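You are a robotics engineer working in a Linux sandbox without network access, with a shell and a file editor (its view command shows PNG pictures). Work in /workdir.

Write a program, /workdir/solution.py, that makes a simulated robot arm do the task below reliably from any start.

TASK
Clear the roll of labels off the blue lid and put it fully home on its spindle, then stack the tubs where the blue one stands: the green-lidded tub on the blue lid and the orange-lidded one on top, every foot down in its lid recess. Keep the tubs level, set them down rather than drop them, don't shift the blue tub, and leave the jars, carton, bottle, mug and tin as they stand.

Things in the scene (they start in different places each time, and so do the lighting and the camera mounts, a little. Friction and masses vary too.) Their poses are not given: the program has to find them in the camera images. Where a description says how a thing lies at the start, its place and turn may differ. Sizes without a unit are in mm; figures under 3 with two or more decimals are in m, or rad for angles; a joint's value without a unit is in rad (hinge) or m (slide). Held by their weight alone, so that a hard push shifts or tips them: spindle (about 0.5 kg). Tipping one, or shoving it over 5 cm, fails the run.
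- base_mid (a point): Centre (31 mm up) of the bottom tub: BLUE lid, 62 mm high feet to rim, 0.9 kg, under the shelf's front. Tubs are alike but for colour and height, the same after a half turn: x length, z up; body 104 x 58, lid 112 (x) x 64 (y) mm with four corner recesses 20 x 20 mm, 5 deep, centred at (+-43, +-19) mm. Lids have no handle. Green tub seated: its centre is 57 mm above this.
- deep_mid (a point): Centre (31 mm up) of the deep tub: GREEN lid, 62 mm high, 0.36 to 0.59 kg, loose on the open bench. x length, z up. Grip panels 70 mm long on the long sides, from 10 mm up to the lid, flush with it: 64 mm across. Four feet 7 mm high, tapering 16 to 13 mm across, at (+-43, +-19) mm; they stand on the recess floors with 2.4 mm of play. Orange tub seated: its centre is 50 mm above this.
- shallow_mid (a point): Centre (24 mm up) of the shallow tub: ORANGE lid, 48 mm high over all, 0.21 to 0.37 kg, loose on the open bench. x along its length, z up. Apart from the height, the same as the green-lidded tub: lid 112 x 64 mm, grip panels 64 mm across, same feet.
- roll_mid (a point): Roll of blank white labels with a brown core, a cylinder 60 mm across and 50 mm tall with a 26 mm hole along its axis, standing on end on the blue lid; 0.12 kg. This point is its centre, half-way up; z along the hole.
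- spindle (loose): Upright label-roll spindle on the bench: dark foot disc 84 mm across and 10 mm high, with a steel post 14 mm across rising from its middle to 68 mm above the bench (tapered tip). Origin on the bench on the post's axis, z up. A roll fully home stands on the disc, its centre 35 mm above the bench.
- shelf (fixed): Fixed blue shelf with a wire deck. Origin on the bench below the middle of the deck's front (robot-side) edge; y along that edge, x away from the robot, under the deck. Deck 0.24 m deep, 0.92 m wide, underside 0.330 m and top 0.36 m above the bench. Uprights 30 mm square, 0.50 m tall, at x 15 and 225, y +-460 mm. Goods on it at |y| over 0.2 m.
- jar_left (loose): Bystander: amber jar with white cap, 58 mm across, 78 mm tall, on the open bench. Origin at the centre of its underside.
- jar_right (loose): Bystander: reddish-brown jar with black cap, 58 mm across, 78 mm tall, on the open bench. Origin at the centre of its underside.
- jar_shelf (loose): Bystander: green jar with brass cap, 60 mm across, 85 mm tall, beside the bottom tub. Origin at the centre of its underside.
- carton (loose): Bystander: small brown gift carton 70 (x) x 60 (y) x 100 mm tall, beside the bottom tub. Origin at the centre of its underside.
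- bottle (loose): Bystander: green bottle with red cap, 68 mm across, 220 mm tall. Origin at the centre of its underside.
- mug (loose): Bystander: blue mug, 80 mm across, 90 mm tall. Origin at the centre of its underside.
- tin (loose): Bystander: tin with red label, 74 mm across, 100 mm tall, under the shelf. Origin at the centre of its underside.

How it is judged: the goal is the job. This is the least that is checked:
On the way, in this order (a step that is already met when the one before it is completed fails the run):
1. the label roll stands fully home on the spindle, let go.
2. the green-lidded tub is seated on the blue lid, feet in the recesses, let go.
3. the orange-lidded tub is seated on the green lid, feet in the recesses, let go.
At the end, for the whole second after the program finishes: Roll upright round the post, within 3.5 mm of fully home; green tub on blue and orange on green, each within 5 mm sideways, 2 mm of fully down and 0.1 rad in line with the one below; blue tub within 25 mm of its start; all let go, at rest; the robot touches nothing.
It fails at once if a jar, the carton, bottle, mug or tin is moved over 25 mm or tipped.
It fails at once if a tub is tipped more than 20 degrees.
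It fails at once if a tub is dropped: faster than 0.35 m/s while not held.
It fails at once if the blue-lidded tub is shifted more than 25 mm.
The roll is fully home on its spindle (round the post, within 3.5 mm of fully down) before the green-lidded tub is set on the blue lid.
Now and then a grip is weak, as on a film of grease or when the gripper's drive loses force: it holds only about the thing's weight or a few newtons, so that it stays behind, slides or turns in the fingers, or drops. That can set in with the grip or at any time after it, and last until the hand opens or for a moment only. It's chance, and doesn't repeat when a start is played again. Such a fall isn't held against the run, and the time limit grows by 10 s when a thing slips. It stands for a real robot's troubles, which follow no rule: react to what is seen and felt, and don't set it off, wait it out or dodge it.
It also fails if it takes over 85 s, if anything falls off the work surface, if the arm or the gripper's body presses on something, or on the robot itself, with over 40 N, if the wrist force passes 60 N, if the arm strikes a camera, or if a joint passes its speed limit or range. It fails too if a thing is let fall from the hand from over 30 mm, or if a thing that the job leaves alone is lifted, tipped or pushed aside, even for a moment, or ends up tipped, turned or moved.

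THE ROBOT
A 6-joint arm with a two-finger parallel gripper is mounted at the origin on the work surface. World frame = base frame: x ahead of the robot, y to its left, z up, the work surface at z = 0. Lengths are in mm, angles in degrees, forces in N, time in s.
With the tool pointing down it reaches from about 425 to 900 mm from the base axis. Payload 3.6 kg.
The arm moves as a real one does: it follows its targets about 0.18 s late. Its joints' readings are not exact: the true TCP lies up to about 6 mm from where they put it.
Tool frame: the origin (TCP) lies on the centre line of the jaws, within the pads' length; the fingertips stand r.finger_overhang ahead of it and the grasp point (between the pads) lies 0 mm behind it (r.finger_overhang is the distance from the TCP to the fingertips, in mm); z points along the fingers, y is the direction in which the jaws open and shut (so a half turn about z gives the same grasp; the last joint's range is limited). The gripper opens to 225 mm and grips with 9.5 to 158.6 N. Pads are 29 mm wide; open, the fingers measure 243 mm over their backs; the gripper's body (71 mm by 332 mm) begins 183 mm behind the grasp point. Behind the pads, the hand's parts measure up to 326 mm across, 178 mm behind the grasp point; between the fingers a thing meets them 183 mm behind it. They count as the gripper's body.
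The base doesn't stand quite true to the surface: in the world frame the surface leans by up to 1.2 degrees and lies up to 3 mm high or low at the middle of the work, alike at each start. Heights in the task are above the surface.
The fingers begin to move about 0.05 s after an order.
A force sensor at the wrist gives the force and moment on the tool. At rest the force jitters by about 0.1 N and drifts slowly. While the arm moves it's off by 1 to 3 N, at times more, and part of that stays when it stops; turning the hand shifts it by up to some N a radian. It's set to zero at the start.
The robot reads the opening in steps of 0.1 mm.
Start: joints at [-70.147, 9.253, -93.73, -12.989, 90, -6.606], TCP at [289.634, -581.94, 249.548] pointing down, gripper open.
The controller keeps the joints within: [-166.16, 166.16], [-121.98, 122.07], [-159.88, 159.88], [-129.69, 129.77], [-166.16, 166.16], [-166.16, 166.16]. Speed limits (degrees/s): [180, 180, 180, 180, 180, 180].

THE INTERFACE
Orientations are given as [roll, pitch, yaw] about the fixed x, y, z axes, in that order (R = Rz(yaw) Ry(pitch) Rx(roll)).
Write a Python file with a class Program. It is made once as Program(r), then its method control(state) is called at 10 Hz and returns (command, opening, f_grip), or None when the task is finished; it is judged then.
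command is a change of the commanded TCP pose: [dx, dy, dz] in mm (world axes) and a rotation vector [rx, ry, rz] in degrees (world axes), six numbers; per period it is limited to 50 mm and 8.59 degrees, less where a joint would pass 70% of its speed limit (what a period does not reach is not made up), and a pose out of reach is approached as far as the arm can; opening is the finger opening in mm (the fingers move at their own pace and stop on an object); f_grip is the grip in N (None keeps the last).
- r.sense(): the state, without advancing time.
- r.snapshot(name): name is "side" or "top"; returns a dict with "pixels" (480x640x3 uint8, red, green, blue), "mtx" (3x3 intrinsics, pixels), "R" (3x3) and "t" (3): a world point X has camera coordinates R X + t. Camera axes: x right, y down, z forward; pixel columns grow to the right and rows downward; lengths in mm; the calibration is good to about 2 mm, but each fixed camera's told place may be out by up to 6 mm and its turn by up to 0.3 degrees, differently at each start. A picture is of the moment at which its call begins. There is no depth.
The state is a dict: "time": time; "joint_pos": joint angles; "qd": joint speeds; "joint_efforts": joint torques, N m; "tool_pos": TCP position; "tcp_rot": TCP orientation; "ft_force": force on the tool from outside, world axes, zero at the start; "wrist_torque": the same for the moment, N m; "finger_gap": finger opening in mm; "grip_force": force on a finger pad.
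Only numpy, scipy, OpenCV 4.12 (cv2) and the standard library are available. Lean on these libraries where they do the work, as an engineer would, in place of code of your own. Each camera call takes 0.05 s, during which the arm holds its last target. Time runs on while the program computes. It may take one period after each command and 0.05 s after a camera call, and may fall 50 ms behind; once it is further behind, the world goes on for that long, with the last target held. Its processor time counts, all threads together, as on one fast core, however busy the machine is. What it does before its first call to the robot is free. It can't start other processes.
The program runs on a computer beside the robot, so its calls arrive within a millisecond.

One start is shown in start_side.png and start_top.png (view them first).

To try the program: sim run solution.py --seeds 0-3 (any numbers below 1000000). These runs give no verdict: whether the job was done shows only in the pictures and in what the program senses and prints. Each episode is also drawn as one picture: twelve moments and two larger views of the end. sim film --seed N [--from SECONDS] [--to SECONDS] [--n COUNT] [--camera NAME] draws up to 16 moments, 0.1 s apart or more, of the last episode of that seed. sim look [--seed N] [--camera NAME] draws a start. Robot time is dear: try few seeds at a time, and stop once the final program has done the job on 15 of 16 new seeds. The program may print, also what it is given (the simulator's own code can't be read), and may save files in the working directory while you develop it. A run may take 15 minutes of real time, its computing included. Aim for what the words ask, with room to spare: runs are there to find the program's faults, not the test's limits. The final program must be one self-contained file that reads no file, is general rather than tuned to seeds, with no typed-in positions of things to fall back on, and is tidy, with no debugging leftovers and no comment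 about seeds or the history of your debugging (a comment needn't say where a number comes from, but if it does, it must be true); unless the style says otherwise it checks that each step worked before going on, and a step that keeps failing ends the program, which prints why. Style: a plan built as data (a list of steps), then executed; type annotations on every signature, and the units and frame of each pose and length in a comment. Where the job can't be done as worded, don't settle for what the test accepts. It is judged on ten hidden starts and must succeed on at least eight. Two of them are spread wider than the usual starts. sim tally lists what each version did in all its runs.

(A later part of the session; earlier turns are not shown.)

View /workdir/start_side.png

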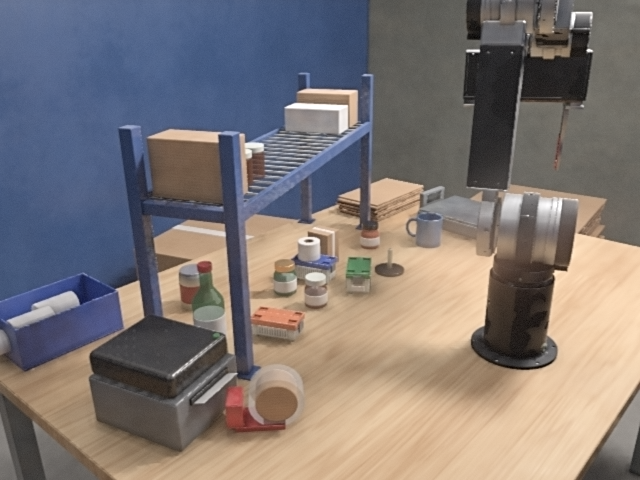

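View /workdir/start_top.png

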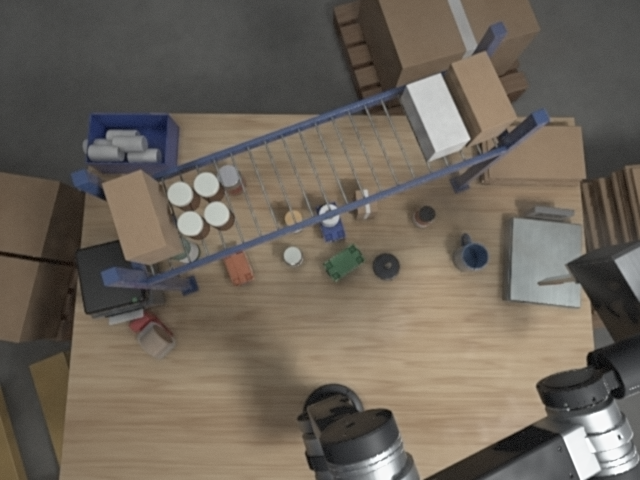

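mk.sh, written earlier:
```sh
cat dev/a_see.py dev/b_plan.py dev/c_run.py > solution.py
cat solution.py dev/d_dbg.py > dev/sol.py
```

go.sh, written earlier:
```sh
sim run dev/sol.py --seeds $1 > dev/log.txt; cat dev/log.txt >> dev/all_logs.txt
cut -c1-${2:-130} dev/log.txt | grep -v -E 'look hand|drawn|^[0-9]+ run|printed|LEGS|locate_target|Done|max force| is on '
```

```bash
cd /workdir && wc -l dev/a_see.py dev/b_plan.py dev/c_run.py && cat dev/c_run.py | head -420
```

```bash
cd /workdir && cat dev/c_run.py | tail -n +421; cat dev/d_dbg.py; cat dev/go.sh dev/mk.sh
```

```bash
cd /workdir && cat dev/a_see.py
```

```bash
cd /workdir && cat dev/b_plan.py
```

```bash
cd /workdir && cat dev/log.txt | cut -c1-220 | awk '/seed 48/,/seed 49/' | head -150; sim tally
```

```text
  478 dev/a_see.py
  498 dev/b_plan.py
  469 dev/c_run.py
 1445 total


# ====================================================================================== moving
Command = tuple[Array, float, float]  # pose change (mm and degrees, world), opening (mm), grip (N)
Action = Generator[Command, None, Any]  # yields one command per control period
PERIOD = 0.1  # s
FAST, CARRY, NEAR, FEEL, CREEP = 420.0, 300.0, 170.0, 20.0, 7.0  # mm/s
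TURN_SPEED, JOINT_SPEED = rad(70), rad(95)  # rad/s
FIRM = {"roll": 40.0, "green": 100.0, "orange": 80.0}  # N, the grip while carrying
LIGHT = {"roll": 12.0, "green": 24.0, "orange": 20.0}  # N: lets a thing right itself when pressed down
TOUCH, BUMP = 5.0, 35.0  # N at the wrist: a thing has been set down; something is in the way


class Arm:
    """Moves the hand through poses in the bench frame as the top camera sees it."""

    def __init__(self, state: dict[str, Any]) -> None:
        self.state = state
        self.error = np.zeros(3)  # mm, bench: where the TCP is seen less where the joints put it
        self.trust = 0.0  # the summed weight of the sightings behind that
        self.tcp = np.array(state["tool_pos"], float)  # mm, world, as commanded
        self.turn = Rotation.from_euler("xyz", state["tcp_rot"], degrees=True)  # world, as commanded
        self.hand = self.actual()  # the pose commanded last
        self.opening, self.grip = float(state["finger_gap"]), 20.0  # mm and N, as commanded
        self.width = 0.0  # mm: the opening at which the jaws hold a thing; 0 when they hold none
        self.least_force = 0.0  # N on a pad: with less, the grip counts as failing

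    def actual(self) -> Array:
        """The hand's pose now (bench frame)."""
        tcp, turn = tool_pose(rad(self.state["joint_pos"]) + JOINT_ERRORS)
        heading = turn.as_matrix()[:, 0] @ BENCH_TURN
        return pose(*(tcp - BENCH_ORIGIN) @ BENCH_TURN + self.error,
                    np.arctan2(heading[1], heading[0]), np.arcsin(heading[2]))

    def correct(self, off: Array, weight: float) -> None:
        """Take in a sighting of the hand `off` (x, y; mm, bench) from where it was thought to be."""
        self.trust = self.trust / 2 + weight
        change = pose(*off * weight / self.trust)
        self.error, self.hand = self.error + change[:3], self.hand + change

    def step(self, hand: Array) -> Action:
        """Command a nearby hand pose for one period; fails if the hand bumps or loses its load."""
        joints = solve_arm(hand[None] - pose(*self.error))[0]
        if joint_margin(joints)[0] < -2:
            raise Failure("the next pose is out of reach")
        tcp, turn = tool_pose(joints[0] - JOINT_ERRORS)
        change = np.r_[tcp - self.tcp, (turn * self.turn.inv()).as_rotvec(degrees=True)]
        self.hand, self.tcp, self.turn = hand.copy(), tcp, turn
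        force = np.linalg.norm(self.state["ft_force"])
        yield change, self.opening, self.grip
        if self.width and self.state["finger_gap"] < self.width - 15:
            self.width = self.least_force = 0.0
            raise Failure("it slipped out of the fingers")
        if self.state["grip_force"] < self.least_force:
            self.least_force = 0.0
            raise Failure("the grip has gone weak")
        if force < BUMP < np.linalg.norm(self.state["ft_force"]):
            raise Failure("the hand ran into something")

    def wait(self, periods: int) -> Action:
        """Hold still."""
        for _ in range(periods):
            yield from self.step(self.hand)

    def settle(self) -> Action:
        """Wait until the arm has caught up with its target."""
        for _ in range(8):
            if np.abs(self.state["qd"]).max() < 0.8 and np.linalg.norm((self.actual() - self.hand)[:3]) < 1.5:
                break
            yield from self.wait(1)

    def glide(self, goals: list[Array], speed: float) -> Action:
        """Go through the hand poses without stopping, easing in and out, at up to `speed` mm/s."""
        path, marks = np.array([self.hand, *goals]), [0.0]  # marks: s at full speed
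        for start, end in zip(path, path[1:]):
            change, joints = end - start, solve_arm(np.linspace(start, end, 21))[0]
            marks.append(marks[-1] + max(np.linalg.norm(change[:3]) / speed, np.linalg.norm(change[3:]) / TURN_SPEED,
                                         20 * np.abs(np.diff(joints, axis=0)).max() / JOINT_SPEED, 1e-6))
        if marks[-1] < 1e-4:
            return
        ease = min(0.15 + speed / 2000, np.sqrt(marks[-1] * 0.3))  # s
        times = (np.arange(np.ceil((max(marks[-1], ease) + ease) / PERIOD)) + 0.5) * PERIOD
        progress = np.cumsum(np.minimum(np.minimum(times, times[::-1]) / ease, 1))
        for mark in progress / progress[-1] * marks[-1]:
            yield from self.step(np.array([np.interp(mark, marks, column) for column in path.T]))

    def move(self, goals: Iterable[Array], speed: float) -> Action:
        """Go to each hand pose in a straight line, at up to `speed` mm/s."""
        for goal in goals:
            yield from self.glide([goal], speed)

    def lower(self, stages: list[tuple[float, float]], touch: float = TOUCH) -> Generator[Command, None, float]:
        """Go down until the load is pushed up by `touch` N; returns the TCP's height (mm) then.

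        Each stage gives a height of the TCP (mm) and the speed (mm/s) at which to go down to it.
        """
        self.least_force = 0.0  # this near the end, going on is the best answer to a weak grip
        yield from self.settle()
        free = self.state["ft_force"][2]
        for floor, speed in stages:
            while self.hand[2] > floor + 0.01:
                yield from self.step(self.hand - pose(z=min(self.hand[2] - floor, speed * PERIOD)))
                if self.state["ft_force"][2] - free > touch:
                    height = self.actual()[2]
                    yield from self.step(pose(*self.hand[:2], height - 0.3, *self.hand[3:]))
                    if self.state["ft_force"][2] - free > 0.7 * touch:  # a jolt would have passed by now
                        return height
        return self.hand[2]

    def set_jaws(self, opening: float) -> Action:
        """Move the fingers to `opening` (mm) and wait until they are there or have stopped."""
        self.opening, self.width, self.least_force = opening, 0.0, 0.0
        yield from self.wait(1)
        for _ in range(20):
            before = self.state["finger_gap"]
            yield from self.wait(1)
            gap = self.state["finger_gap"]
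            if abs(gap - before) < 0.5 or abs(gap - opening) < 1.5:
                break


# ===================================================================================== the job
@dataclass(frozen=True)
class Step:
    """Put `thing` on `target`. Lengths in mm."""
    thing: str
    target: str
    rise: float  # of the seated thing's underside above the target's
    depth: float  # how far it sinks once it has found its way onto the post or into the recesses
    play: float  # how far off to the side it still finds its way
    high: float  # measured this far above its seat, it does not count as seated
    tries: int = 6


PLAN = [
    Step("roll", "spindle", rise=DISC_HEIGHT, depth=HEIGHT["spindle"] - DISC_HEIGHT, play=7.0, high=7.0),
    Step("green", "blue", rise=HEIGHT["blue"] - RECESS_DEPTH, depth=RECESS_DEPTH, play=4.0, high=2.7),
    Step("orange", "green", rise=HEIGHT["green"] - RECESS_DEPTH, depth=RECESS_DEPTH, play=4.0, high=2.7),
]
# Where to feel for a seat, in multiples of the play along and across; the patterns are used in turn.
PATTERNS = (((0, 0), (-1, 0), (1, 0), (0, 1), (0, -1)), ((0, 0), (-1, 1), (-1, -1), (1, 1), (1, -1)))
STAND_OFF = 135.0  # mm from its target, where a carried thing cannot yet touch it
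TIGHT = 14.0  # mm of clearance below which the arm's lag matters
SHOVE = 6.0  # mm to either side, by which a tub that stands askew is pushed square
OVERSHOOT = 1.2  # mm towards the fingertips: how far, on average, tubs land beyond where they are aimed
MAX_SLIDE = 8.0  # mm that a thing may seem to have slid in the fingers
MAX_TILT = {"roll": rad(10), "green": rad(5), "orange": rad(5)}  # rad that it may seem to have tipped


class Program:
    """Surveys the bench, then carries out the PLAN, checking each step and retrying it if need be."""

    def __init__(self, r: Any) -> None:
        self.robot = r
        self.arm = Arm(r.sense())
        self.lookout = self.arm.hand  # a hand pose that leaves the bench in the cameras' sight
        self.first: list[View] = []  # the top and side views of the start
        self.places: dict[str, Array] = {}  # poses, bench frame, where the things stood last
        # For each target, the pairs of views taken since it last moved or was covered.
        self.sightings: dict[str, list[list[View]]] = {step.target: [] for step in PLAN}
        self.hold = pose()  # the offset (mm, rad) from the hand to the thing it gripped last
        self.taken_at: Optional[Array] = None  # the hand pose of that grip, until the lift is over
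        self.is_clear = True  # whether the fingers have been drawn back since they went for a thing
        self.shift = np.zeros(2)  # px: what the side camera is out by at the present target
        self.misses = 0  # how often the present step's seat was felt for in vain
        self.script = self.run()

    def control(self, state: dict[str, Any]) -> Optional[Command]:
        """The next command, or None once the job is done or given up."""
        self.arm.state = state
        return next(self.script, None)

    def run(self) -> Action:
        """The whole job."""
        try:
            views = [View(name, self.robot.snapshot(name)) for name in TOP + SIDE]
            self.places, shift = survey(views)
            self.first = [views[0], views[1].shifted(shift)]
            self.sightings["spindle"].append([self.blocked(view) for view in self.first])
            for step in PLAN:
                yield from self.carry_out(step)
            print("Done: the roll is home and the tubs are stacked.")
        except Failure as failure:
            print(f"Stopped: {failure}.")

    def carry_out(self, step: Step) -> Action:
        """Do one step, finding the thing anew after each try that fails."""
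        self.shift, self.misses = np.zeros(2), 0
        for attempt in range(1, step.tries + 1):
            try:
                if attempt > 1:
                    yield from self.recover(step)
                yield from self.transfer(step)
                return
            except Failure as failure:
                print(f"{self.arm.state['time']:.1f} s: {step.thing} on {step.target}, try {attempt}: {failure}.")
        raise Failure(f"could not put the {step.thing} on the {step.target} in {step.tries} tries")

    def planner(self, thing: str) -> Planner:
        """A planner for moving the thing among the others as they stand now."""
        return Planner(self.places, thing, [view.centre for view in self.first])

    # ----------------------------------------------------------------------------------- looks
    def blocked(self, view: View) -> View:
        """The view with the shelf and the arm marked as in the way."""
        return view.behind(shelf_solids(self.places["shelf"]) + arm_solids(self.arm.actual(), self.arm.state["finger_gap"]))

    def look(self, held: Optional[str] = None) -> list[View]:
        """Take a top and a side view. With nothing `held`, they also correct the arm's readings."""
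        arm = self.arm
        shots = [self.robot.snapshot(TOP[0])]
        arm.state = self.robot.sense()
        shots.append(self.robot.snapshot(SIDE[0]))
        views = [View(first.name, shot, first) for first, shot in zip(self.first, shots)]
        if not held:
            hand = arm.actual()
            casing = fit_outline(views[:1], "hand", hand, pose(7, 7, 0, 0.004))
            if casing.shown > 0.35:
                arm.correct(casing.place[:2] - hand[:2], casing.shown ** 4)
        views = [self.blocked(view) for view in views]
        load = [put(shape(held), compose(arm.actual(), self.hold))] if held else []
        for sightings in self.sightings.values():
            sightings.append([view.behind(load) for view in views])
        return views

    def locate_target(self, target: str) -> None:
        """Refit the target in the clearest pictures of it."""
        place = self.places[target]
        rim = put(shape(target) * (1, 1, 0), place + pose(z=shape(target)[:, 2].max()))
        points = np.linspace(rim, np.roll(rim, 3, axis=0), 6).reshape(-1, 3)
        views = [min(reversed(same), key=lambda view: view.sample(view.hidden, points).mean())
                 for same in zip(*self.sightings[target])]
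        by_colour = match(views, target, place[None], pose(8, 8, yaw=0.1 * (target in TUBS)))[0]
        fit, rival = [fit_outline(views, target, guess, pose(6, 6, 0, 0.08), 1.0) for guess in (place, by_colour)]
        if rival.shown > fit.shown + 0.03:
            fit = rival
        if fit.support["top"] > 0.2:
            self.places[target], self.shift = fit.place, fit.shift

    def see_hold(self, thing: str, close: bool = False) -> Array:
        """The offset (mm, rad) from the hand to the held thing, as the cameras see it.

        `close` is for the last look, over the target, where the side camera's error is known.
        """
        top, side = self.look(thing)
        views, hand = [top, side.shifted(self.shift)], self.arm.actual()
        expected = compose(hand, self.hold)
        prior, slack = pose(3.5 if close else 5, 3.5, 3, 0.012, 0.04), 0.15 if close else 0.6
        fit = fit_outline(views, thing, expected, prior, slack)
        for shove in (pose(x=-13), pose(x=13)) * (thing in TUBS and not close):  # it may have stood elsewhere
            rival = fit_outline(views, thing, compose(expected, shove), prior, slack)
            if rival.shown > fit.shown + 0.06:
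                fit = rival
        least = max(1.2 * fit.shown + 0.07, 0.18)  # what it takes to believe that the thing has slipped
        for slip in (pose(z=-11), pose(z=-24), pose(z=-7, tilt=0.2), pose(z=-7, tilt=-0.2)):
            rival = fit_outline(views, thing, expected + slip, pose(7, 3.5, 6, 0.012, 0.08), slack)
            if rival.shown > least:
                fit, least = rival, rival.shown
        return offset_between(hand, fit.place)

    def check_hold(self, thing: str, close: bool = False) -> Array:
        """As see_hold, but fails if the thing has slid or tipped in the fingers."""
        seen = self.see_hold(thing, close)
        slide, tilt = self.hold[2] - seen[2], abs(seen[4] - self.hold[4])
        if slide > MAX_SLIDE or tilt > MAX_TILT[thing]:
            raise Failure(f"it has slid {slide:.0f} mm and tipped {np.degrees(tilt):.0f} degrees in the fingers")
        return seen

    # --------------------------------------------------------------------------------- actions
    def transfer(self, step: Step) -> Action:
        """Pick the thing up, by way of a free spot if the hand must change its hold, and seat it."""
        thing, arm = step.thing, self.arm
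        legs = self.planner(thing).legs(arm.hand, self.places[step.target] + pose(z=step.rise), step.target)
        yield from self.approach(thing, legs[0])
        for leg, following in zip(legs, legs[1:]):
            yield from self.take(thing, leg)
            yield from self.carry(thing, leg.release)
            yield from self.set_down(thing, leg.release)
            astray = pose(*self.places[thing][:2] - compose(leg.release, leg.hold)[:2])
            following.grip[:] += astray
            if (abs(leg.release[3] - following.grip[3]) < 0.1
                    and self.planner(thing).room(waypoints(arm.hand, following.grip)).min() > MIN_CLEARANCE):
                yield from arm.move([following.grip], NEAR)
            else:
                yield from self.back_off(thing)
                yield from self.approach(thing, following)
        yield from self.take(thing, legs[-1])
        release = yield from self.line_up(step, legs[-1].release)
        felt = yield from self.seat(step, release)
        yield from self.verify(step, felt)

    def travel(self, thing: str, route: list[Array], speed: float) -> Action:
        """Follow a route at up to `speed` mm/s; where it is tight, slowly and without cutting corners."""
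        planner = self.planner(thing)
        for goal in route:
            tight = bool(planner.room(waypoints(self.arm.hand, goal)).min() < TIGHT)
            yield from self.arm.wait(tight)
            yield from self.arm.glide([goal], 0.6 * speed if tight else speed)
            yield from self.arm.wait(tight)

    def approach(self, thing: str, leg: Leg) -> Action:
        """Bring the open fingers to either side of the thing."""
        arm, planner = self.arm, self.planner(thing)
        above = planner.way_in(leg.grip, loaded=False)
        arm.opening = planner.opening_for(leg.grip, planner.width_at(leg.grip, leg.hold))
        yield from self.travel(thing, planner.route(arm.hand, above, max(arm.opening, 100.0)), FAST)
        yield from arm.settle()
        self.look()
        if abs(arm.state["finger_gap"] - arm.opening) > 2:
            yield from arm.set_jaws(arm.opening)
        self.is_clear = False
        yield from arm.glide([above, leg.grip], NEAR)

    def back_off(self, thing: str) -> Action:
        """Draw the open fingers away from the thing."""
        yield from self.arm.move([self.planner(thing).way_in(self.arm.hand, loaded=False)], NEAR)
        self.is_clear = True

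    def take(self, thing: str, leg: Leg) -> Action:
        """Close the fingers on the thing, lift it to carrying height and see that it came along."""
        arm, width = self.arm, float(width_held(thing, leg.hold))
        yield from arm.settle()
        arm.grip = FIRM[thing]
        yield from arm.set_jaws(0.0)
        for side in (-1, 1) * 5 * (thing in TUBS):  # askew it jams, so each finger in turn pushes it
            if not 0.8 < arm.state["finger_gap"] - width < 25:
                break
            yield from arm.set_jaws(arm.state["finger_gap"] + 2 * SHOVE + 2)
            yield from arm.move([compose(leg.grip, pose(y=side * SHOVE))], NEAR)
            yield from arm.set_jaws(0.0)
        if abs(arm.state["finger_gap"] - width) > 3.5:
            raise Failure(f"the jaws closed to {arm.state['finger_gap']:.0f} mm on a width of {width:.0f} mm")
        arm.width, arm.least_force = width, FIRM[thing] / 2
        self.hold = leg.hold + pose(z=leg.grip[2] - arm.actual()[2])
        self.taken_at = leg.grip
        yield from arm.glide([hovering(leg.grip, thing), self.planner(thing).way_in(leg.grip, loaded=True)], NEAR)
        yield from arm.wait(2)
        if self.places[thing][2] > HEIGHT["blue"] - 10:  # it stood on a tub
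            self.sightings["blue"].clear()
        self.hold[0] = self.check_hold(thing)[0]
        self.taken_at = None

    def carry(self, thing: str, release: Array) -> Action:
        """Carry the thing to where it can be brought down to the hand pose `release`."""
        yield from self.travel(thing, self.planner(thing).carry_route(self.arm.hand, release, self.hold), CARRY)

    def set_down(self, thing: str, release: Array, crooked: bool = False) -> Action:
        """Lower the thing towards the hand pose `release` until it stands, and let go of it.

        One that may hang `crooked` is held lightly for the last stretch and pressed down harder.
        """
        arm, above = self.arm, hovering(release, thing)
        near = release + pose(z=np.clip(arm.hand[2] - release[2], 0, 24 if crooked else 14))
        yield from arm.glide([above, near] if arm.hand[2] > above[2] else [near], NEAR)
        if crooked:
            arm.grip = LIGHT[thing]
        yield from arm.lower([(release[2] + 3, FEEL), (release[2] - 8, CREEP)], 2 * TOUCH if crooked else TOUCH)
        self.places[thing] = compose(release, self.hold) * (1, 1, 1, 1, 0)
        yield from arm.set_jaws(self.planner(thing).opening_for(release, arm.width))

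    def line_up(self, step: Step, release: Array) -> Generator[Command, None, Array]:
        """Carry the thing to just over its target; returns the hand pose `release` corrected by sight."""
        arm, thing = self.arm, step.thing
        route = self.planner(thing).carry_route(arm.hand, release, self.hold)
        far, near = split_route([arm.hand, *route], STAND_OFF if thing in TUBS else 0.0)
        yield from self.travel(thing, far, CARRY)
        if far and thing in TUBS:  # over the stack its ends are hidden, and there is no room for a slide
            yield from arm.settle()
            self.hold[0] = self.check_hold(thing)[0]
        self.locate_target(step.target)
        yield from self.travel(thing, near, CARRY)
        yield from arm.move([hovering(release, thing)], NEAR)
        yield from arm.settle()
        seen = self.check_hold(thing, close=True)
        goal, yaw = self.places[step.target] + pose(z=step.rise), arm.hand[3] + seen[3]
        goal[3] = yaw + (wrap(goal[3] - yaw, np.pi) if thing in TUBS else 0)
        self.hold[[0, 1, 3]] = seen[[0, 1, 3]] + (OVERSHOOT * np.sign(arm.hand[4]) * (thing in TUBS), 0, 0)
        release = hand_for(goal, self.hold)
        if self.planner(thing).room(np.array([release, hovering(release, thing)])).min() < 1:
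            raise Failure("held as it is, the hand has no room to seat it")
        return release

    def seat(self, step: Step, release: Array) -> Generator[Command, None, float]:
        """Lower the thing, feeling round about if it lands high, and let go of it.

        Returns how far (mm) above its seat it was felt to stand.
        """
        arm, thing, seat = self.arm, step.thing, release[2]
        entry = seat + step.depth  # mm: the hand's height when the thing meets the post or the lid
        stages = [(entry + 2, FEEL), (seat - 7, CREEP)]
        if thing not in TUBS:  # once it is round the post it can go faster, held so lightly that it would yield
            stages = [(entry - 9, FEEL), (seat + 5, 55.0), (seat - 7, CREEP)]
            arm.grip, arm.least_force = LIGHT[thing], 0.0
        nudges, heights = list(PATTERNS[self.misses % len(PATTERNS)]), {}
        while nudges:
            nudge = nudges.pop(0)
            spot = compose(release, pose(*np.multiply(nudge, step.play)))
            level = max(arm.hand[2], entry + 6 + min([*heights.values(), 6.0]) * bool(heights))
            yield from arm.move([pose(*hand[:2], level, *hand[3:]) for hand in (arm.hand, spot)], NEAR / 2)
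            felt = (yield from arm.lower(stages)) - seat
            if felt < step.high or felt < max(heights.values(), default=0) - 0.65 * step.depth:
                felt = float(np.clip(felt, 0, step.high))
                break
            if nudge not in heights and felt > min(heights.values(), default=felt) + 0.65 * step.depth:
                nudges = [min(heights, key=heights.__getitem__)]  # that one had sunk in after all
            heights[nudge] = felt
        else:
            self.misses += 1
        place = compose(arm.hand, self.hold)
        if thing in TUBS:  # until it is seen to be seated, it is taken to stand on the lid
            place[2] = self.places[step.target][2] + HEIGHT[step.target]
        self.places[thing] = place * (1, 1, 1, 1, 0)
        yield from arm.set_jaws(self.planner(thing).opening_for(arm.hand, arm.width))
        yield from self.back_off(thing)
        return felt

    def verify(self, step: Step, felt: float) -> Action:
        """See that the thing stands in its seat; it was felt to stand `felt` mm above it."""
        thing, goal = step.thing, self.places[step.target] + pose(z=step.rise)
        self.sightings.get(thing, []).clear()
```

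```text
        yield from self.arm.settle()
        top, side = self.look()
        fit = fit_outline([top, side.shifted(self.shift)], thing, goal, pose(5, 5, 5, 0.05, 0.02), 0.15)
        off = offset_between(goal, fit.place)
        aside, high = np.abs(off[:2]).max(), (off[2] + felt) / 2
        found = f"{aside:.1f} mm aside, {high:.1f} mm high, {fit.shown:.0%} of its outline seen"
        astray = np.any(np.abs(off[:2]) > step.play + 2 + 1.5 * fit.sigma[:2])
        if fit.shown < 0.2 or astray or high > step.high or abs(off[3]) > 0.09:
            raise Failure(f"it is not seated: {found}")
        self.places[thing] = pose(*fit.place[:2], goal[2], fit.place[3])
        print(f"{self.arm.state['time']:.1f} s: {thing} is on {step.target}: {found}.")

    def put_away(self, thing: str) -> Action:
        """Stand a badly held thing back where it was just taken from, or else on a free spot."""
        arm, release = self.arm, self.taken_at
        if release is None:
            if arm.hand[2] < CARRY_Z + GRIP_Z[thing] - 2:
                yield from arm.glide([hovering(arm.hand, thing), carrying(arm.hand, thing)], NEAR)
        slide = np.clip(self.hold[2] - self.see_hold(thing)[2], 0, 35)
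        self.hold[2] -= slide
        if release is None:
            release = self.planner(thing).nearest_release(arm.hand, self.hold)
            yield from self.carry(thing, release)
        else:
            release = release + pose(z=slide)
        yield from self.set_down(thing, release, crooked=True)

    def recover(self, step: Step) -> Action:
        """Put down what the hand still holds, draw back and find the thing again."""
        arm, thing = self.arm, step.thing
        if arm.width:
            yield from self.put_away(thing)
        self.taken_at = None
        if arm.opening == 0:
            yield from arm.set_jaws(arm.state["finger_gap"] + 16)
        if not self.is_clear and arm.hand[2] < CARRY_Z + GRIP_Z[thing] - 2:
            yield from self.back_off(thing)
        yield from arm.wait(4)  # the arm, and a thing that fell, come to rest
        self.sightings[step.target].clear()
        views, last = self.look(), self.places[thing]
        place = confirm(views, thing, [(last, 1.0), find(views, thing, ((-26, 26), (-26, 26)), last)])
        if place is None:
            arm.opening = 80.0
            yield from self.travel(thing, self.planner(thing).route(arm.hand, self.lookout, 100.0), FAST)
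            yield from arm.settle()
            place = search(self.look(), self.first, thing, self.places)
        if place is None:
            raise Failure(f"cannot find the {thing} standing anywhere")
        self.places[thing] = place


# ---- dev instrumentation
import pickle as _pk, inspect as _ins
np.set_printoptions(precision=1, suppress=True, linewidth=220)
DEG = pose(1, 1, 1, 57.3, 57.3)
_P=[None]; _SAVE=[]; _LOG=[]
def _t(): return "%.1f" % _P[0].arm.state["time"]
_vi=View.__init__
def _vinit(self,name,shot,first=None):
    _vi(self,name,shot,first); self.shot=shot
View.__init__=_vinit
_fo=fit_outline
def fit_outline(views,thing,guess,prior,slack=0.0):
    f=_fo(views,thing,guess,prior,slack); fr=_ins.currentframe().f_back; who=fr.f_code.co_name
    if who in('look','locate_target','see_hold','verify') or (who=='<listcomp>' and fr.f_back.f_code.co_name in('confirm','locate_target')) or who=='confirm':
        rival=who=='see_hold' and prior[2]>4
        if who=='see_hold' and 'shove' in fr.f_locals and not rival:
            if f.shown>fr.f_locals['fit'].shown+.02: print('     xrival',offset_between(fr.f_locals['expected'],f.place)*DEG,round(f.shown,2))
            return f
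        if rival:
            if f.shown>fr.f_locals['least']-.04: print('     rival',offset_between(fr.f_locals['expected'],f.place)*DEG,round(f.shown,2))
            return f
        print(_t(),' ',who,thing,offset_between(guess,f.place)*DEG,'%s'%[round(v,2) for v in f.support.values()],'sig',f.sigma*DEG,'sh',f.shift, f.place*DEG if 'confirm' in who or 'comp' in who else '')
        if who!='look': _SAVE.append((who[:6],thing,[(v.name,cv2.imencode('.png',v.shot['pixels'])[1],{k:x for k,x in v.shot.items() if k!='pixels'},v.shift,v.wood,np.packbits(v.hidden)) for v in views],f.place,f.shift,guess))
    return f
_lg=Planner.legs
def _legs(self,*a):
    L=_lg(self,*a); print(_t(),'LEGS',self.thing,[(l.grip*DEG,l.release*DEG,l.hold*DEG) for l in L].__repr__().replace('array','')); return L
Planner.legs=_legs
_lo=Arm.lower
def _lower(self,stages,touch=TOUCH):
    n=len(_LOG); h=yield from _lo(self,stages,touch)
    F=np.array([l[3:6] for l in _LOG[n:]]); print(_t(),'  lower: above floor %.1f'%(h-stages[-1][0]),'dF',F[-1]-F[0],'z',F[-6:,2]-F[0,2]); return h
Arm.lower=_lower
_ct=Program.control
def _control(self,state):
    _P[0]=self; a=self.arm
    _LOG.append([state['time'],state['finger_gap'],state['grip_force'],*state['ft_force'],*state['wrist_torque'],*state['tool_pos'],a.width,a.grip])
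    if a.width and a.least_force and (state['grip_force']<0.6*min(a.grip,20) or abs(state['finger_gap']-a.width)>4): print(_t(),'  !! gap',state['finger_gap'],'grip',state['grip_force'],state['ft_force'],a.actual()*DEG)
    c=_ct(self,state)
    if c is None or 84<state['time']<84.15:
        L=np.array(_LOG); print('max force %.0f'%np.linalg.norm(L[:,3:6],axis=1).max())
        name='/workdir/data/run_%d_%d.pkl'%tuple(abs(self.places['shelf'][:2]*(10,1))) if self.places else '/workdir/data/run_x.pkl'
        print(name); _pk.dump((_SAVE[:36],L,self.places),open(name,'wb'))
    return c
Program.control=_control
sim run dev/sol.py --seeds $1 > dev/log.txt; cat dev/log.txt >> dev/all_logs.txt
cut -c1-${2:-130} dev/log.txt | grep -v -E 'look hand|drawn|^[0-9]+ run|printed|LEGS|locate_target|Done|max force| is on '
cat dev/a_see.py dev/b_plan.py dev/c_run.py > solution.py
cat solution.py dev/d_dbg.py > dev/sol.py
```

```text
"""Put the label roll on its spindle, then stack the green and orange tubs on the blue one.

Units: mm, s, N and radians, unless a comment says otherwise.
Frames:
  world  the robot's base frame. Only View, solve_arm and Arm deal with it.
  bench  the world frame leant so that the work surface is z = 0. All else is in this frame.
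  hand   origin at the TCP, y along the jaws' travel, z from the fingertips towards the wrist.
  A thing's own frame has its origin at the centre of its underside, x along its length, z up.
A *pose* is (x, y, z, yaw, tilt) in the bench frame, mm and rad: a frame turned by `yaw` about the
vertical, with its x axis raised by `tilt`. The jaws thus always travel level, and a hand with a
positive tilt reaches forward along its heading, as it must to get under the shelf.
"""
from __future__ import annotations

import copy
from dataclasses import dataclass
from typing import Any, Callable, Generator, Iterable, Optional

import cv2
import numpy as np
from scipy.ndimage import map_coordinates
from scipy.sparse import csr_matrix
from scipy.sparse.csgraph import dijkstra
from scipy.spatial.transform import Rotation

cv2.setNumThreads(1)
Array = np.ndarray
Box = tuple[tuple[float, float, float], tuple[float, float, float]]  # low and high corner, mm
Zone = tuple[tuple[float, float], tuple[float, float]]  # x from and to, y from and to, mm
rad = np.radians

# ==================================================================================== the cell
# The bench frame in the world frame (mm), measured by touching the surface with the fingertips.
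BENCH_TURN = Rotation.from_rotvec([0.0126, 0.0, 0.0]).as_matrix()
BENCH_ORIGIN = np.array([0.0, 0.0, -4.1])
WORK_AREA: Zone = ((250, 830), (-500, 520))  # bench frame: where things are looked for

# Sizes in mm, each in its thing's own frame. A tub's or the carton's "radius" is half its width.
TUBS = ("blue", "green", "orange")
HEIGHT = {"blue": 62, "green": 62, "orange": 48, "roll": 50, "spindle": 68, "jar_left": 78,
          "jar_right": 78, "jar_shelf": 85, "carton": 100, "bottle": 220, "mug": 90, "tin": 100}
RADIUS = {"blue": 32, "green": 32, "orange": 32, "roll": 30, "spindle": 42, "jar_left": 29,
          "jar_right": 29, "jar_shelf": 30, "carton": 30, "bottle": 34, "mug": 40, "tin": 37}
HALF_LENGTH = {"blue": 56, "green": 56, "orange": 56, "carton": 35}  # the rest are round
LID = (55.3, 31.3, 12.5)  # a bevelled lid as it shows in a picture: half length, half width, depth
RECESS_DEPTH, HOLE_RADIUS, DISC_HEIGHT, BOTTLE_SHOULDER, BOTTLE_NECK = 5.0, 13.0, 10.0, 160.0, 17.0
# The shelf's parts, shelf frame.
UPRIGHTS = [((x - 15, y - 15, 0), (x + 15, y + 15, 500)) for x in (15, 225) for y in (-460, 460)]
GOODS = [((15, 200, 360), (240, 445, 480)), ((15, -445, 360), (240, -200, 480))]
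RAILS = [((0, -460, 330), (12, 460, 360)), ((228, -460, 330), (240, 460, 360))]
DECK = ((0, -460, 330), (240, 460, 360))
# The gripper's body with its finger carriages, its dark casing alone, and a finger; hand frame.
BODY = ((-35.5, -166, 178), (35.5, 166, 321))
CASING = ((-35.5, -164.7, 195.4), (35.5, 164.7, 321.2))
PAD_WIDTH, FINGER_THICKNESS, FINGER_TIP = 29.0, 9.0, 11.0


class Failure(Exception):
    """A step did not work; the message says why."""


# ==================================================================================== geometry
def pose(x: float = 0, y: float = 0, z: float = 0, yaw: float = 0, tilt: float = 0) -> Array:
    """A pose, or a change of one (mm, rad)."""
    return np.array([x, y, z, yaw, tilt], float)


def wrap(angle: Any, period: float = 2 * np.pi) -> Any:
    """The equivalent angle (rad) nearest to zero."""
    return (angle + period / 2) % period - period / 2


def put(points: Array, poses: Array) -> Array:
    """Points (N, 3; mm) given in the frame of each pose (..., 5), in the bench frame (..., N, 3)."""
    x, y, z = points.T
    if poses[..., 4].any():
        c, s = np.cos(poses[..., 4:5]), np.sin(poses[..., 4:5])
        x, z = c * x - s * z, s * x + c * z
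    c, s = np.cos(poses[..., 3:4]), np.sin(poses[..., 3:4])
    return np.stack([poses[..., 0:1] + c * x - s * y, poses[..., 1:2] + s * x + c * y,
                     poses[..., 2:3] + z], axis=-1)


def compose(poses: Array, offset: Array) -> Array:
    """Each pose moved by `offset` (mm, rad), whose x and y lie level, along and across its heading."""
    c, s = np.cos(poses[..., 3]), np.sin(poses[..., 3])
    moved = poses + offset
    moved[..., 0] = poses[..., 0] + c * offset[..., 0] - s * offset[..., 1]
    moved[..., 1] = poses[..., 1] + s * offset[..., 0] + c * offset[..., 1]
    return moved


def offset_between(start: Array, end: Array) -> Array:
    """The offset (mm, rad) for which compose(start, offset) is `end`."""
    return compose(pose(yaw=-start[3]), end - start) + pose(yaw=start[3])


def lattice(*axes: Any) -> Array:
    """Every combination of the given coordinates, one per row."""
    return np.stack(np.meshgrid(*axes, indexing="ij"), axis=-1).reshape(-1, len(axes)).astype(float)


def ring(radius: float, z: float, count: int = 12) -> Array:
    """Points (mm) on a level circle round the z axis."""
    angle = np.arange(count) * 2 * np.pi / count
    return np.column_stack([radius * np.cos(angle), radius * np.sin(angle), np.full(count, z)])


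def corners(box: Box) -> Array:
    """The eight corners (mm) of a box."""
    return lattice(*zip(*box))


def ramp(value: Array, zero: float, one: float) -> Array:
    """A soft threshold: 0 at `zero`, 1 at `one`."""
    return np.clip((value - zero) / (one - zero), 0.0, 1.0)


def shape(thing: str) -> Array:
    """Corners (mm, own frame) of a convex solid that stands for the thing."""
    radius, top = RADIUS[thing], HEIGHT[thing]
    if thing in HALF_LENGTH:
        return corners(((-HALF_LENGTH[thing], -radius, 0), (HALF_LENGTH[thing], radius, top)))
    if thing == "bottle":
        return np.vstack([ring(radius, 0), ring(radius, BOTTLE_SHOULDER - 25), ring(BOTTLE_NECK, top)])
    return np.vstack([ring(radius, 0), ring(radius, DISC_HEIGHT if thing == "spindle" else top)])


# ====================================================================================== seeing
TOP, SIDE = ("top",), ("side",)


class View:
    """One picture, with its colours taken relative to the bench's so that lighting drops out."""

    def __init__(self, name: str, shot: dict[str, Array], first: Optional[View] = None) -> None:
        """`first` is the same camera's picture of the start, when the arm was out of the way."""
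        self.name = name
        turn, offset = shot["R"] @ BENCH_TURN, shot["R"] @ BENCH_ORIGIN + shot["t"]
        self.matrix = shot["mtx"] @ np.column_stack([turn, offset])  # from bench mm to px
        self.centre = -turn.T @ offset  # mm, bench
        self.shift = first.shift if first else np.zeros(2)  # px, added to the calibration
        self.hidden = np.zeros(shot["pixels"].shape[:2], np.uint8)  # 1 where the view is blocked
        rgb = cv2.GaussianBlur(shot["pixels"].astype(np.float32), (0, 0), 0.6)
        bench = lattice(np.arange(300, 700, 20), np.arange(-300, 300, 20), 0)
        self.wood = first.wood if first else np.median(self.sample(rgb, bench), axis=0)
        red, green, blue = cv2.split(rgb / self.wood)
        haze = float(np.clip(0.33 * self.wood.mean() / (self.wood[0] - self.wood[2]), 0.8, 2.0))
        self.light = (red + green + blue) / 3 + 0.05
        self.greenish = haze * (green - (red + blue) / 2) / self.light
        self.cool = haze * (blue - red) / self.light
        self.pale = np.minimum(np.minimum(red * 0.9, green), blue * 1.1)

    def project(self, points: Array) -> Array:
        """Pixel (column, row) of bench points (mm)."""
        p = points @ self.matrix[:, :3].T + self.matrix[:, 3]
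        return p[..., :2] / p[..., 2:] + self.shift

    def sample(self, image: Array, points: Array) -> Array:
        """The image's value at the pixel nearest to each bench point (mm)."""
        uv = (self.project(points) + 0.5).astype(np.int32)
        return image[uv[..., 1].clip(0, image.shape[0] - 1), uv[..., 0].clip(0, image.shape[1] - 1)]

    def behind(self, solids: Iterable[Array]) -> View:
        """This view, blocked where convex solids stand, given by their corners (mm, bench)."""
        view = copy.copy(self)
        view.hidden = self.hidden.copy()
        for solid in solids:
            hull = cv2.convexHull(np.round(self.project(solid)).astype(np.int32))
            cv2.fillConvexPoly(view.hidden, hull, 1)
        return view

    def shifted(self, shift: Array) -> View:
        """This view, with its calibration corrected by `shift` (px)."""
        view = copy.copy(self)
        view.shift = self.shift + shift
        return view

    def colour(self, name: str) -> Array:
        """How surely (0 to 1) each pixel has the named colour."""
        a, w = self.greenish, self.cool
        bands = {  # (image, value where the colour is absent, value where it is certain)
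            "green": [(a, 0.07, 0.17)], "glass": [(a, 0.02, 0.06)], "blue": [(w, 0.38, 0.6)],
            "orange": [(a, -0.03, -0.07), (w, -0.03, -0.13), (a, -0.22, -0.16)],
            "red": [(a, -0.1, -0.2), (w, 0.1, -0.05)], "rust": [(a, -0.03, -0.07), (w, 0.05, -0.05)],
            "brass": [(w, -0.02, -0.1), (a, -0.01, 0.02)], "paint": [(w - 1.5 * a, 0.15, 0.65)],
            "wood": [(w, 0.17, 0.09), (w, -0.17, -0.09), (a, 0.06, 0.03), (a, -0.06, -0.03)],
            "grey": [(w, 0.04, 0.13), (w, 0.52, 0.42), (a, 0.11, 0.07), (a, -0.11, -0.07)]}
        bands["white"] = bands["grey"] + [(self.light, 0.8, 1.1)]
        bands["dark"] = bands["grey"] + [(self.light, 1.05, 0.8)]
        return np.prod([ramp(*band) for band in bands[name]], axis=0)

    def contrast(self, thing: str) -> Array:
        """An image that falls off across the outline of the thing (or of the "hand")."""
        if thing == "roll":
            return self.pale
        if thing in ("spindle", "hand"):
            return (self.cool - 0.7) * self.light
        green_share, cool_share = {"green": (2.5, 0.0), "orange": (-3.8, -0.8), "blue": (-1.3, 0.8)}[thing]
        return (green_share * self.greenish + cool_share * self.cool) * np.sqrt(self.light)


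@dataclass(frozen=True)
class Patch:
    """Points (mm, thing's frame) that show a colour or, with a negative weight, do not."""
    colour: str
    points: Array
    weight: float = 1.0
    cameras: tuple[str, ...] = TOP + SIDE


def lid_patches(tub: str) -> list[Patch]:
    """A tub's coloured lid, and other colours round it."""
    top = HEIGHT[tub]
    inside = lattice((-49, -35, -12, 12, 35, 49), (-24, 0, 24), top)
    around = np.vstack([lattice((-45, -15, 15, 45), (-42, 42), top), lattice((-66, 66), (-20, 0, 20), top)])
    return [Patch(tub, inside, 1.5, TOP), Patch(tub, inside, 0.7, SIDE), Patch(tub, around, -1.5, TOP),
            Patch(tub, around * (1.1, 1.4, 1), -0.4, SIDE)]


def disc_patches(colour: str, radius: float, z: float) -> list[Patch]:
    """A round top of this radius at height z (mm), with the bench showing round it from above."""
    inside = np.vstack([ring(0.8 * radius, z, 10), ring(0.45 * radius, z, 4)])
    return [Patch(colour, inside, 1.5, TOP), Patch(colour, inside, 0.6, SIDE),
            Patch("wood", ring(radius + 11, z), 1.0, TOP), Patch(colour, ring(radius + 10, z), -0.5, TOP)]


def band(colour: str, low: float, high: float) -> Patch:
    """A colour that the side camera sees in front of the thing's axis between two heights (mm)."""
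    return Patch(colour, lattice((-8, 8), (-8, 8), (low, high)), 0.5, SIDE)


LOOKS = {
    **{tub: lid_patches(tub) for tub in TUBS},
    "shelf": [Patch("paint", lattice((-1, 7), np.linspace(-400, 400, 14), 352), 1.5, TOP),
              Patch("paint", lattice((-28, 34), np.linspace(-400, 400, 10), 360), -1.0, TOP),
              Patch("paint", lattice(231, np.linspace(-180, 180, 8), 358), 0.5, TOP),
              Patch("wood", lattice((60, 110), np.linspace(-170, 170, 6), 360), 0.5, TOP),
              Patch("paint", lattice((5, 25), (-468, -452, 452, 468), (3, 100, 200, 290)), 0.5),
              Patch("wood", lattice(-8, (-418, 418), (0, 60, 120)), 0.3, TOP)],
    "roll": [Patch("white", ring(22, 50)), Patch("white", ring(5, 50, 4), -0.5),
             Patch("white", ring(44, 50), -0.5, TOP), band("grey", 5, 20)],
    "spindle": [*disc_patches("grey", 42, 10), Patch("wood", ring(62, 5), 0.4, SIDE),
                Patch("white", ring(28, 10), -1.0, TOP)],
    "jar_left": [*disc_patches("white", 25, 78), band("grey", 8, 20)],
    "jar_right": [*disc_patches("dark", 25, 78), band("grey", 8, 20), band("rust", 38, 44)],
    "jar_shelf": [*disc_patches("brass", 25, 85), band("grey", 8, 20), band("glass", 42, 50)],
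    "bottle": [Patch("red", ring(8, 215, 6), 0.4), band("glass", 120, 140), band("glass", 150, 175),
               Patch("wood", ring(22, 135, 8), -1.0, TOP), Patch("rust", ring(22, 135, 8), -0.5, TOP),
               Patch("glass", ring(22, 135, 8), 0.4, TOP)],
    "mug": [*disc_patches("paint", 40, 90), band("paint", 10, 50), band("blue", 30, 70)],
    "tin": [*disc_patches("grey", 36, 100), band("red", 15, 50), band("red", 25, 40)],
    "carton": [Patch("white", lattice(np.linspace(-30, 30, 6), 0, 100)),
               Patch("wood", lattice((-25, 0, 25), (-21, 21), 100)),
               Patch("grey", lattice(-35, 0, (20, 40, 60, 80)), 0.5, SIDE),
               Patch("grey", lattice(-35, (-22, 22), (30, 70)), -0.5, SIDE)],
}


def match(views: list[View], thing: str, poses: Array, step: Array) -> tuple[Array, float]:
    """The pose that fits the thing's colours best, refined within `step` (mm, rad), and its score.

    The score (0 to 1) is the weighted geometric mean of how well each patch shows.
    """
    layers = []
    for view in views:
        patches = [patch for patch in LOOKS[thing] if view.name in patch.cameras]
        colours = {name: view.colour(name) for name in {patch.colour for patch in patches}}
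        for patch in patches:
            image = colours[patch.colour] if patch.weight > 0 else 1 - colours[patch.colour]
            unknown = np.float32(0.3 if patch.weight > 0 and patch.colour != "wood" else 0.7)
            floor = 0.03 if view.name == "top" else 0.12  # from the side, things hide one another
            image = cv2.GaussianBlur(np.where(view.hidden, unknown, image), (3, 3), 0.7)
            layers.append((view, patch, floor + (1 - floor) * image))
    total = sum(abs(patch.weight) for _, patch, _ in layers)

    def score(trials: Array) -> Array:
        return np.exp(sum(abs(patch.weight) * np.log(view.sample(image, put(patch.points, trials)).mean(-1))
                          for view, patch, image in layers) / total)

    moves = lattice(*[np.unique(size * np.linspace(-1, 1, 5)) for size in step])
    best = poses[np.argsort(-score(poses))[:5]]
    for scale in (1.0, 0.6, 0.3):
        trials = (best[:, None] + moves * scale).reshape(-1, 5)
        scores = score(trials)
        best = trials[[np.argmax(scores)]]
    return best[0], float(scores.max())


def find(views: list[View], thing: str, zone: Zone, frame: Array,
         taken: Iterable[tuple[Array, float]] = ()) -> tuple[Array, float]:
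    """Search a zone of the pose `frame`, at its height, for an upright thing: its pose and score.

    Spots that overlap one of `taken` (pose, radius in mm) are left out.
    """
    pitch = 13.0 if thing in TUBS else 8.0  # mm
    spots = compose(frame[None], lattice(*[np.arange(low, high + 1, pitch) for low, high in zone], 0, 0, 0))
    free = np.all((spots[:, :2] >= np.min(WORK_AREA, 1)) & (spots[:, :2] <= np.max(WORK_AREA, 1)), axis=1)
    for place, radius in taken:
        free &= np.linalg.norm(spots[:, :2] - place[:2], axis=1) > RADIUS[thing] + radius
    if not free.any():
        return frame, 0.0
    turns = thing in HALF_LENGTH
    yaws = lattice(0, 0, 0, rad(np.arange(-90, 90, 20)) if turns else 0, 0)
    return match(views, thing, (spots[free, None] + yaws).reshape(-1, 5),
                 pose(pitch, pitch, yaw=rad(14) * turns))


def outline(view: View, thing: str, place: Array) -> tuple[Array, Array]:
    """Points (mm, own frame) on the outline of a thing or the "hand", and its normals (px)."""
    if thing == "hand":
        solid = corners(CASING)
    elif thing in TUBS:
        solid = corners(((-LID[0], -LID[1], HEIGHT[thing] - LID[2]), (LID[0], LID[1], HEIGHT[thing])))
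    else:
        solid = np.vstack([ring(RADIUS[thing], z, 40) for z in np.unique(shape(thing)[:, 2])])
    hull = cv2.convexHull(view.project(put(solid, place)).astype(np.float32), returnPoints=False)
    loops = [solid[hull.ravel()]]
    if thing == "roll":
        loops.append(ring(HOLE_RADIUS + 1, HEIGHT[thing], 24))
    points, normals = [], []
    for loop in loops:
        uv = view.project(put(loop, place))
        for start, end, along in zip(loop, np.roll(loop, -1, 0), np.roll(uv, -1, 0) - uv):
            length = np.linalg.norm(end - start)
            if length > 20:
                shares = np.arange(6, length - 5, 4) / length
            else:
                shares = [] if thing in TUBS else [0.5]
            points += [start + share * (end - start) for share in shares]
            normals += [np.array([along[1], -along[0]]) / np.linalg.norm(along)] * len(shares)
    points, normals = np.array(points), np.array(normals)
    on_latch = (np.abs(points[:, 0]) > LID[0] - 1) & (np.abs(points[:, 1]) < 15)
    return points[~on_latch], normals[~on_latch]


@dataclass(frozen=True)
class Fit:
    """Where a thing's outline was found."""
    place: Array  # pose, bench frame
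    sigma: Array  # mm and rad: how closely the pictures and the prior fix each coordinate
    shift: Array  # px: what the side camera's calibration seems to be out by
    support: dict[str, float]  # the share of the outline that each picture shows

    @property
    def shown(self) -> float:
        """The share of the outline that the pictures show on average."""
        return float(np.mean(list(self.support.values())))


def fit_outline(views: list[View], thing: str, guess: Array, prior: Array, slack: float = 0.0) -> Fit:
    """Fit an outline to the pictures' edges, to a fraction of a pixel.

    `prior` (mm, rad; along and across the heading) is the spread allowed round the pose `guess`,
    and `slack` (px) that of the side camera against the top one. From above, blur can make a lid
    look wider than it is; that is fitted too, or the outline would settle on one long edge.
    """
    spread = np.maximum(np.r_[prior, slack, slack, 0.4 * (thing in TUBS)], 1e-5)
    images = [view.contrast(thing) for view in views]
    x = np.zeros(8)  # the pose's offset (mm, rad), the side picture's shift and the lid's widening (px)
    for reach, scale in ((5.0, 2.5), (3.0, 1.2), (2.0, 0.7), (1.5, 0.5), (1.5, 0.5)):  # px
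        place, nudged = compose(guess, x[:5]), compose(guess[None], x[:5] + 1e-3 * np.eye(5))
        normal, pull, support = np.diag(spread ** -2.0), -x / spread ** 2, {}
        for view, image in zip(views, images):
            points, normals = outline(view, thing, place)
            uv, is_side = view.project(put(points, place)), view.name == "side"
            slopes = 1e3 * np.einsum("knc,nc->nk", view.project(put(points, nudged)) - uv, normals)
            widens = (np.abs(points[:, 1:2]) > LID[1] - 0.1) * (not is_side)
            jacobian = np.hstack([slopes, normals * is_side, widens])
            across = np.arange(-reach - 0.75, reach + 0.76, 0.25)
            line = (uv + x[5:7] * is_side + x[7] * widens * normals)[:, None] + across[:, None] * normals[:, None]
            rows_columns = [line[..., 1], line[..., 0]]
            profile = map_coordinates(image, rows_columns, order=1, mode="nearest")
            fall = profile[:, :-6] - profile[:, 6:]
            peak = fall.max(1)
            crest = np.maximum(fall - 0.75 * peak[:, None], 1e-9)
            error = crest @ across[3:-3] / crest.sum(1)
            blocked = map_coordinates(view.hidden, rows_columns, order=0, mode="nearest")
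            seen = ((peak > 0.05) & (np.maximum(fall[:, 0], fall[:, -1]) < 0.9 * peak)
                    & ~blocked[:, np.abs(across) <= 1.5].any(1))
            weight = seen * ramp(peak, 0.03, 0.13) / (1 + (error / scale) ** 2) ** 2 / 0.6 ** 2
            normal += jacobian.T @ (weight[:, None] * jacobian)
            pull += jacobian.T @ (weight * error)
            support[view.name] = float(np.mean(seen & (np.abs(error) < 0.8)))
        x += np.linalg.solve(normal, pull)
    return Fit(compose(guess, x[:5]), np.sqrt(np.diag(np.linalg.inv(normal)))[:5], x[5:7], support)


def shelf_solids(shelf: Array) -> list[Array]:
    """Corners (mm, bench) of the parts of the shelf that can hide things."""
    return [put(corners(box), shelf) for box in RAILS + UPRIGHTS + GOODS]


def side_shift(views: list[View], places: dict[str, Array]) -> Array:
    """The shift (px) with which the side picture shows the loose tubs where the top picture does.

    Refines the tubs' poses in `places` as well.
    """
    shifts, weights, side = [], [], views[1]
    for tub in ("green", "orange"):
        fits = [fit_outline([view], tub, match([view], tub, places[tub][None], pose(10, 10, yaw=0.1))[0],
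                            pose(15, 15, yaw=0.15)) for view in views]
        seen = [side.project(fit.place[:3] + (0, 0, HEIGHT[tub])) for fit in fits]
        places[tub] = fits[0].place
        shifts.append(seen[1] - seen[0])
        weights.append(min(fits[0].support["top"], fits[1].support["side"]) ** 4)
    return np.average([*shifts, np.zeros(2)], 0, [*weights, 1e-3])


OPEN_BENCH: Zone = ((-520, 140), (-660, 660))  # shelf frame
STANDING = pose(8, 8, 0, 0.1)  # mm, rad: spread of a thing's pose as its colours give it
SURE = 0.5  # the least score at which a thing counts as found


def survey(views: list[View]) -> tuple[dict[str, Array], Array]:
    """The poses (bench frame) of the shelf and of all things found, and the side view's shift (px)."""
    trials = lattice(np.arange(420, 800, 9), np.arange(-200, 201, 40), 0, rad(np.arange(-40, 41, 2.0)), 0)
    shelf, score = match(views, "shelf", trials, pose(8, 30, yaw=rad(1.5)))
    if score < 0.4:
        raise Failure("cannot find the shelf")
    views = [view.behind(shelf_solids(shelf)) for view in views]
    places = {tub: find(views, tub, OPEN_BENCH, shelf)[0] for tub in ("green", "orange")}
    shift = side_shift(views, places)
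    views[1] = views[1].shifted(shift)
    feet = [(compose(shelf, pose(15, y)), 30.0) for y in (-460, 460)]
    for thing in ("green", "orange", "roll", "blue", "bottle", "mug", "jar_left", "spindle",
                  "jar_right", "jar_shelf", "tin", "carton"):
        zone, frame = OPEN_BENCH, shelf
        taken = feet + [(place, RADIUS[other]) for other, place in places.items()
                        if other not in (thing, "roll")]
        if thing in places:
            zone, frame, taken = ((0, 0), (0, 0)), places[thing], []
        elif thing == "roll":  # on the blue lid, under the shelf's front
            zone, frame = ((-70, 130), (-250, 250)), shelf + pose(z=HEIGHT["blue"])
        elif thing == "blue":  # under the roll
            zone, frame = ((-45, 45), (-26, 26)), pose(*places["roll"][:2], yaw=shelf[3])
        elif thing in ("carton", "jar_shelf"):  # beside the blue tub
            zone, frame = ((-50, 70), (-190, 190)), pose(*places["blue"][:2], yaw=shelf[3])
        elif thing == "tin":  # under the shelf
            zone = ((0, 240), (-440, 440))
        place, score = find(views, thing, zone, frame, taken)
        if thing in (*TUBS, "roll", "spindle"):
            if score < (0.35 if thing == "blue" else SURE):  # the roll covers part of the blue lid
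                raise Failure(f"cannot find the {thing}")
            place = fit_outline(views, thing, place, STANDING, 1.0).place
        elif score < SURE and thing != "bottle":
            continue
        places[thing] = place
        views = [view.behind([put(shape(thing), place)]) for view in views]
    return {**places, "shelf": shelf}, shift


def confirm(views: list[View], thing: str, finds: list[tuple[Array, float]]) -> Optional[Array]:
    """Of the poses and scores that a thing's colours suggest, the pose that its outline bears out."""
    fits = [(fit_outline(views, thing, place, STANDING, 1.0), score) for place, score in finds if score > SURE - 0.1]
    if not fits:
        return None
    best = max(fits, key=lambda pair: pair[0].shown + 0.15 * pair[1])[0]
    return best.place if best.support["top"] > 0.15 and best.shown > 0.35 else None


def search(views: list[View], first: list[View], thing: str, places: dict[str, Array]) -> Optional[Array]:
    """The pose (bench frame) of a thing that has strayed, on the bench or on another; None if unseen.

    `first` are the views of the start: what looked like the roll on the bench then is not the roll.
    """
    others = {name: place for name, place in places.items() if name not in (thing, "shelf")}
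    taken = [(place, RADIUS[name] - 12.0) for name, place in others.items()]
    finds = [find(views, thing, ((-52, 52), (-39, 39)), others[base] + pose(z=shape(base)[:, 2].max()))
             for base in (*TUBS, "spindle") if base != thing]
    for _ in range(4):
        place, score = find(views, thing, WORK_AREA, pose(), taken)
        rim = put(ring(22, HEIGHT[thing]), place)
        if thing != "roll" or first[0].sample(first[0].colour("grey"), rim).mean() < 0.3:
            finds.append((place, score))
            break
        taken.append((place, 10.0))
    return confirm(views, thing, finds)
```

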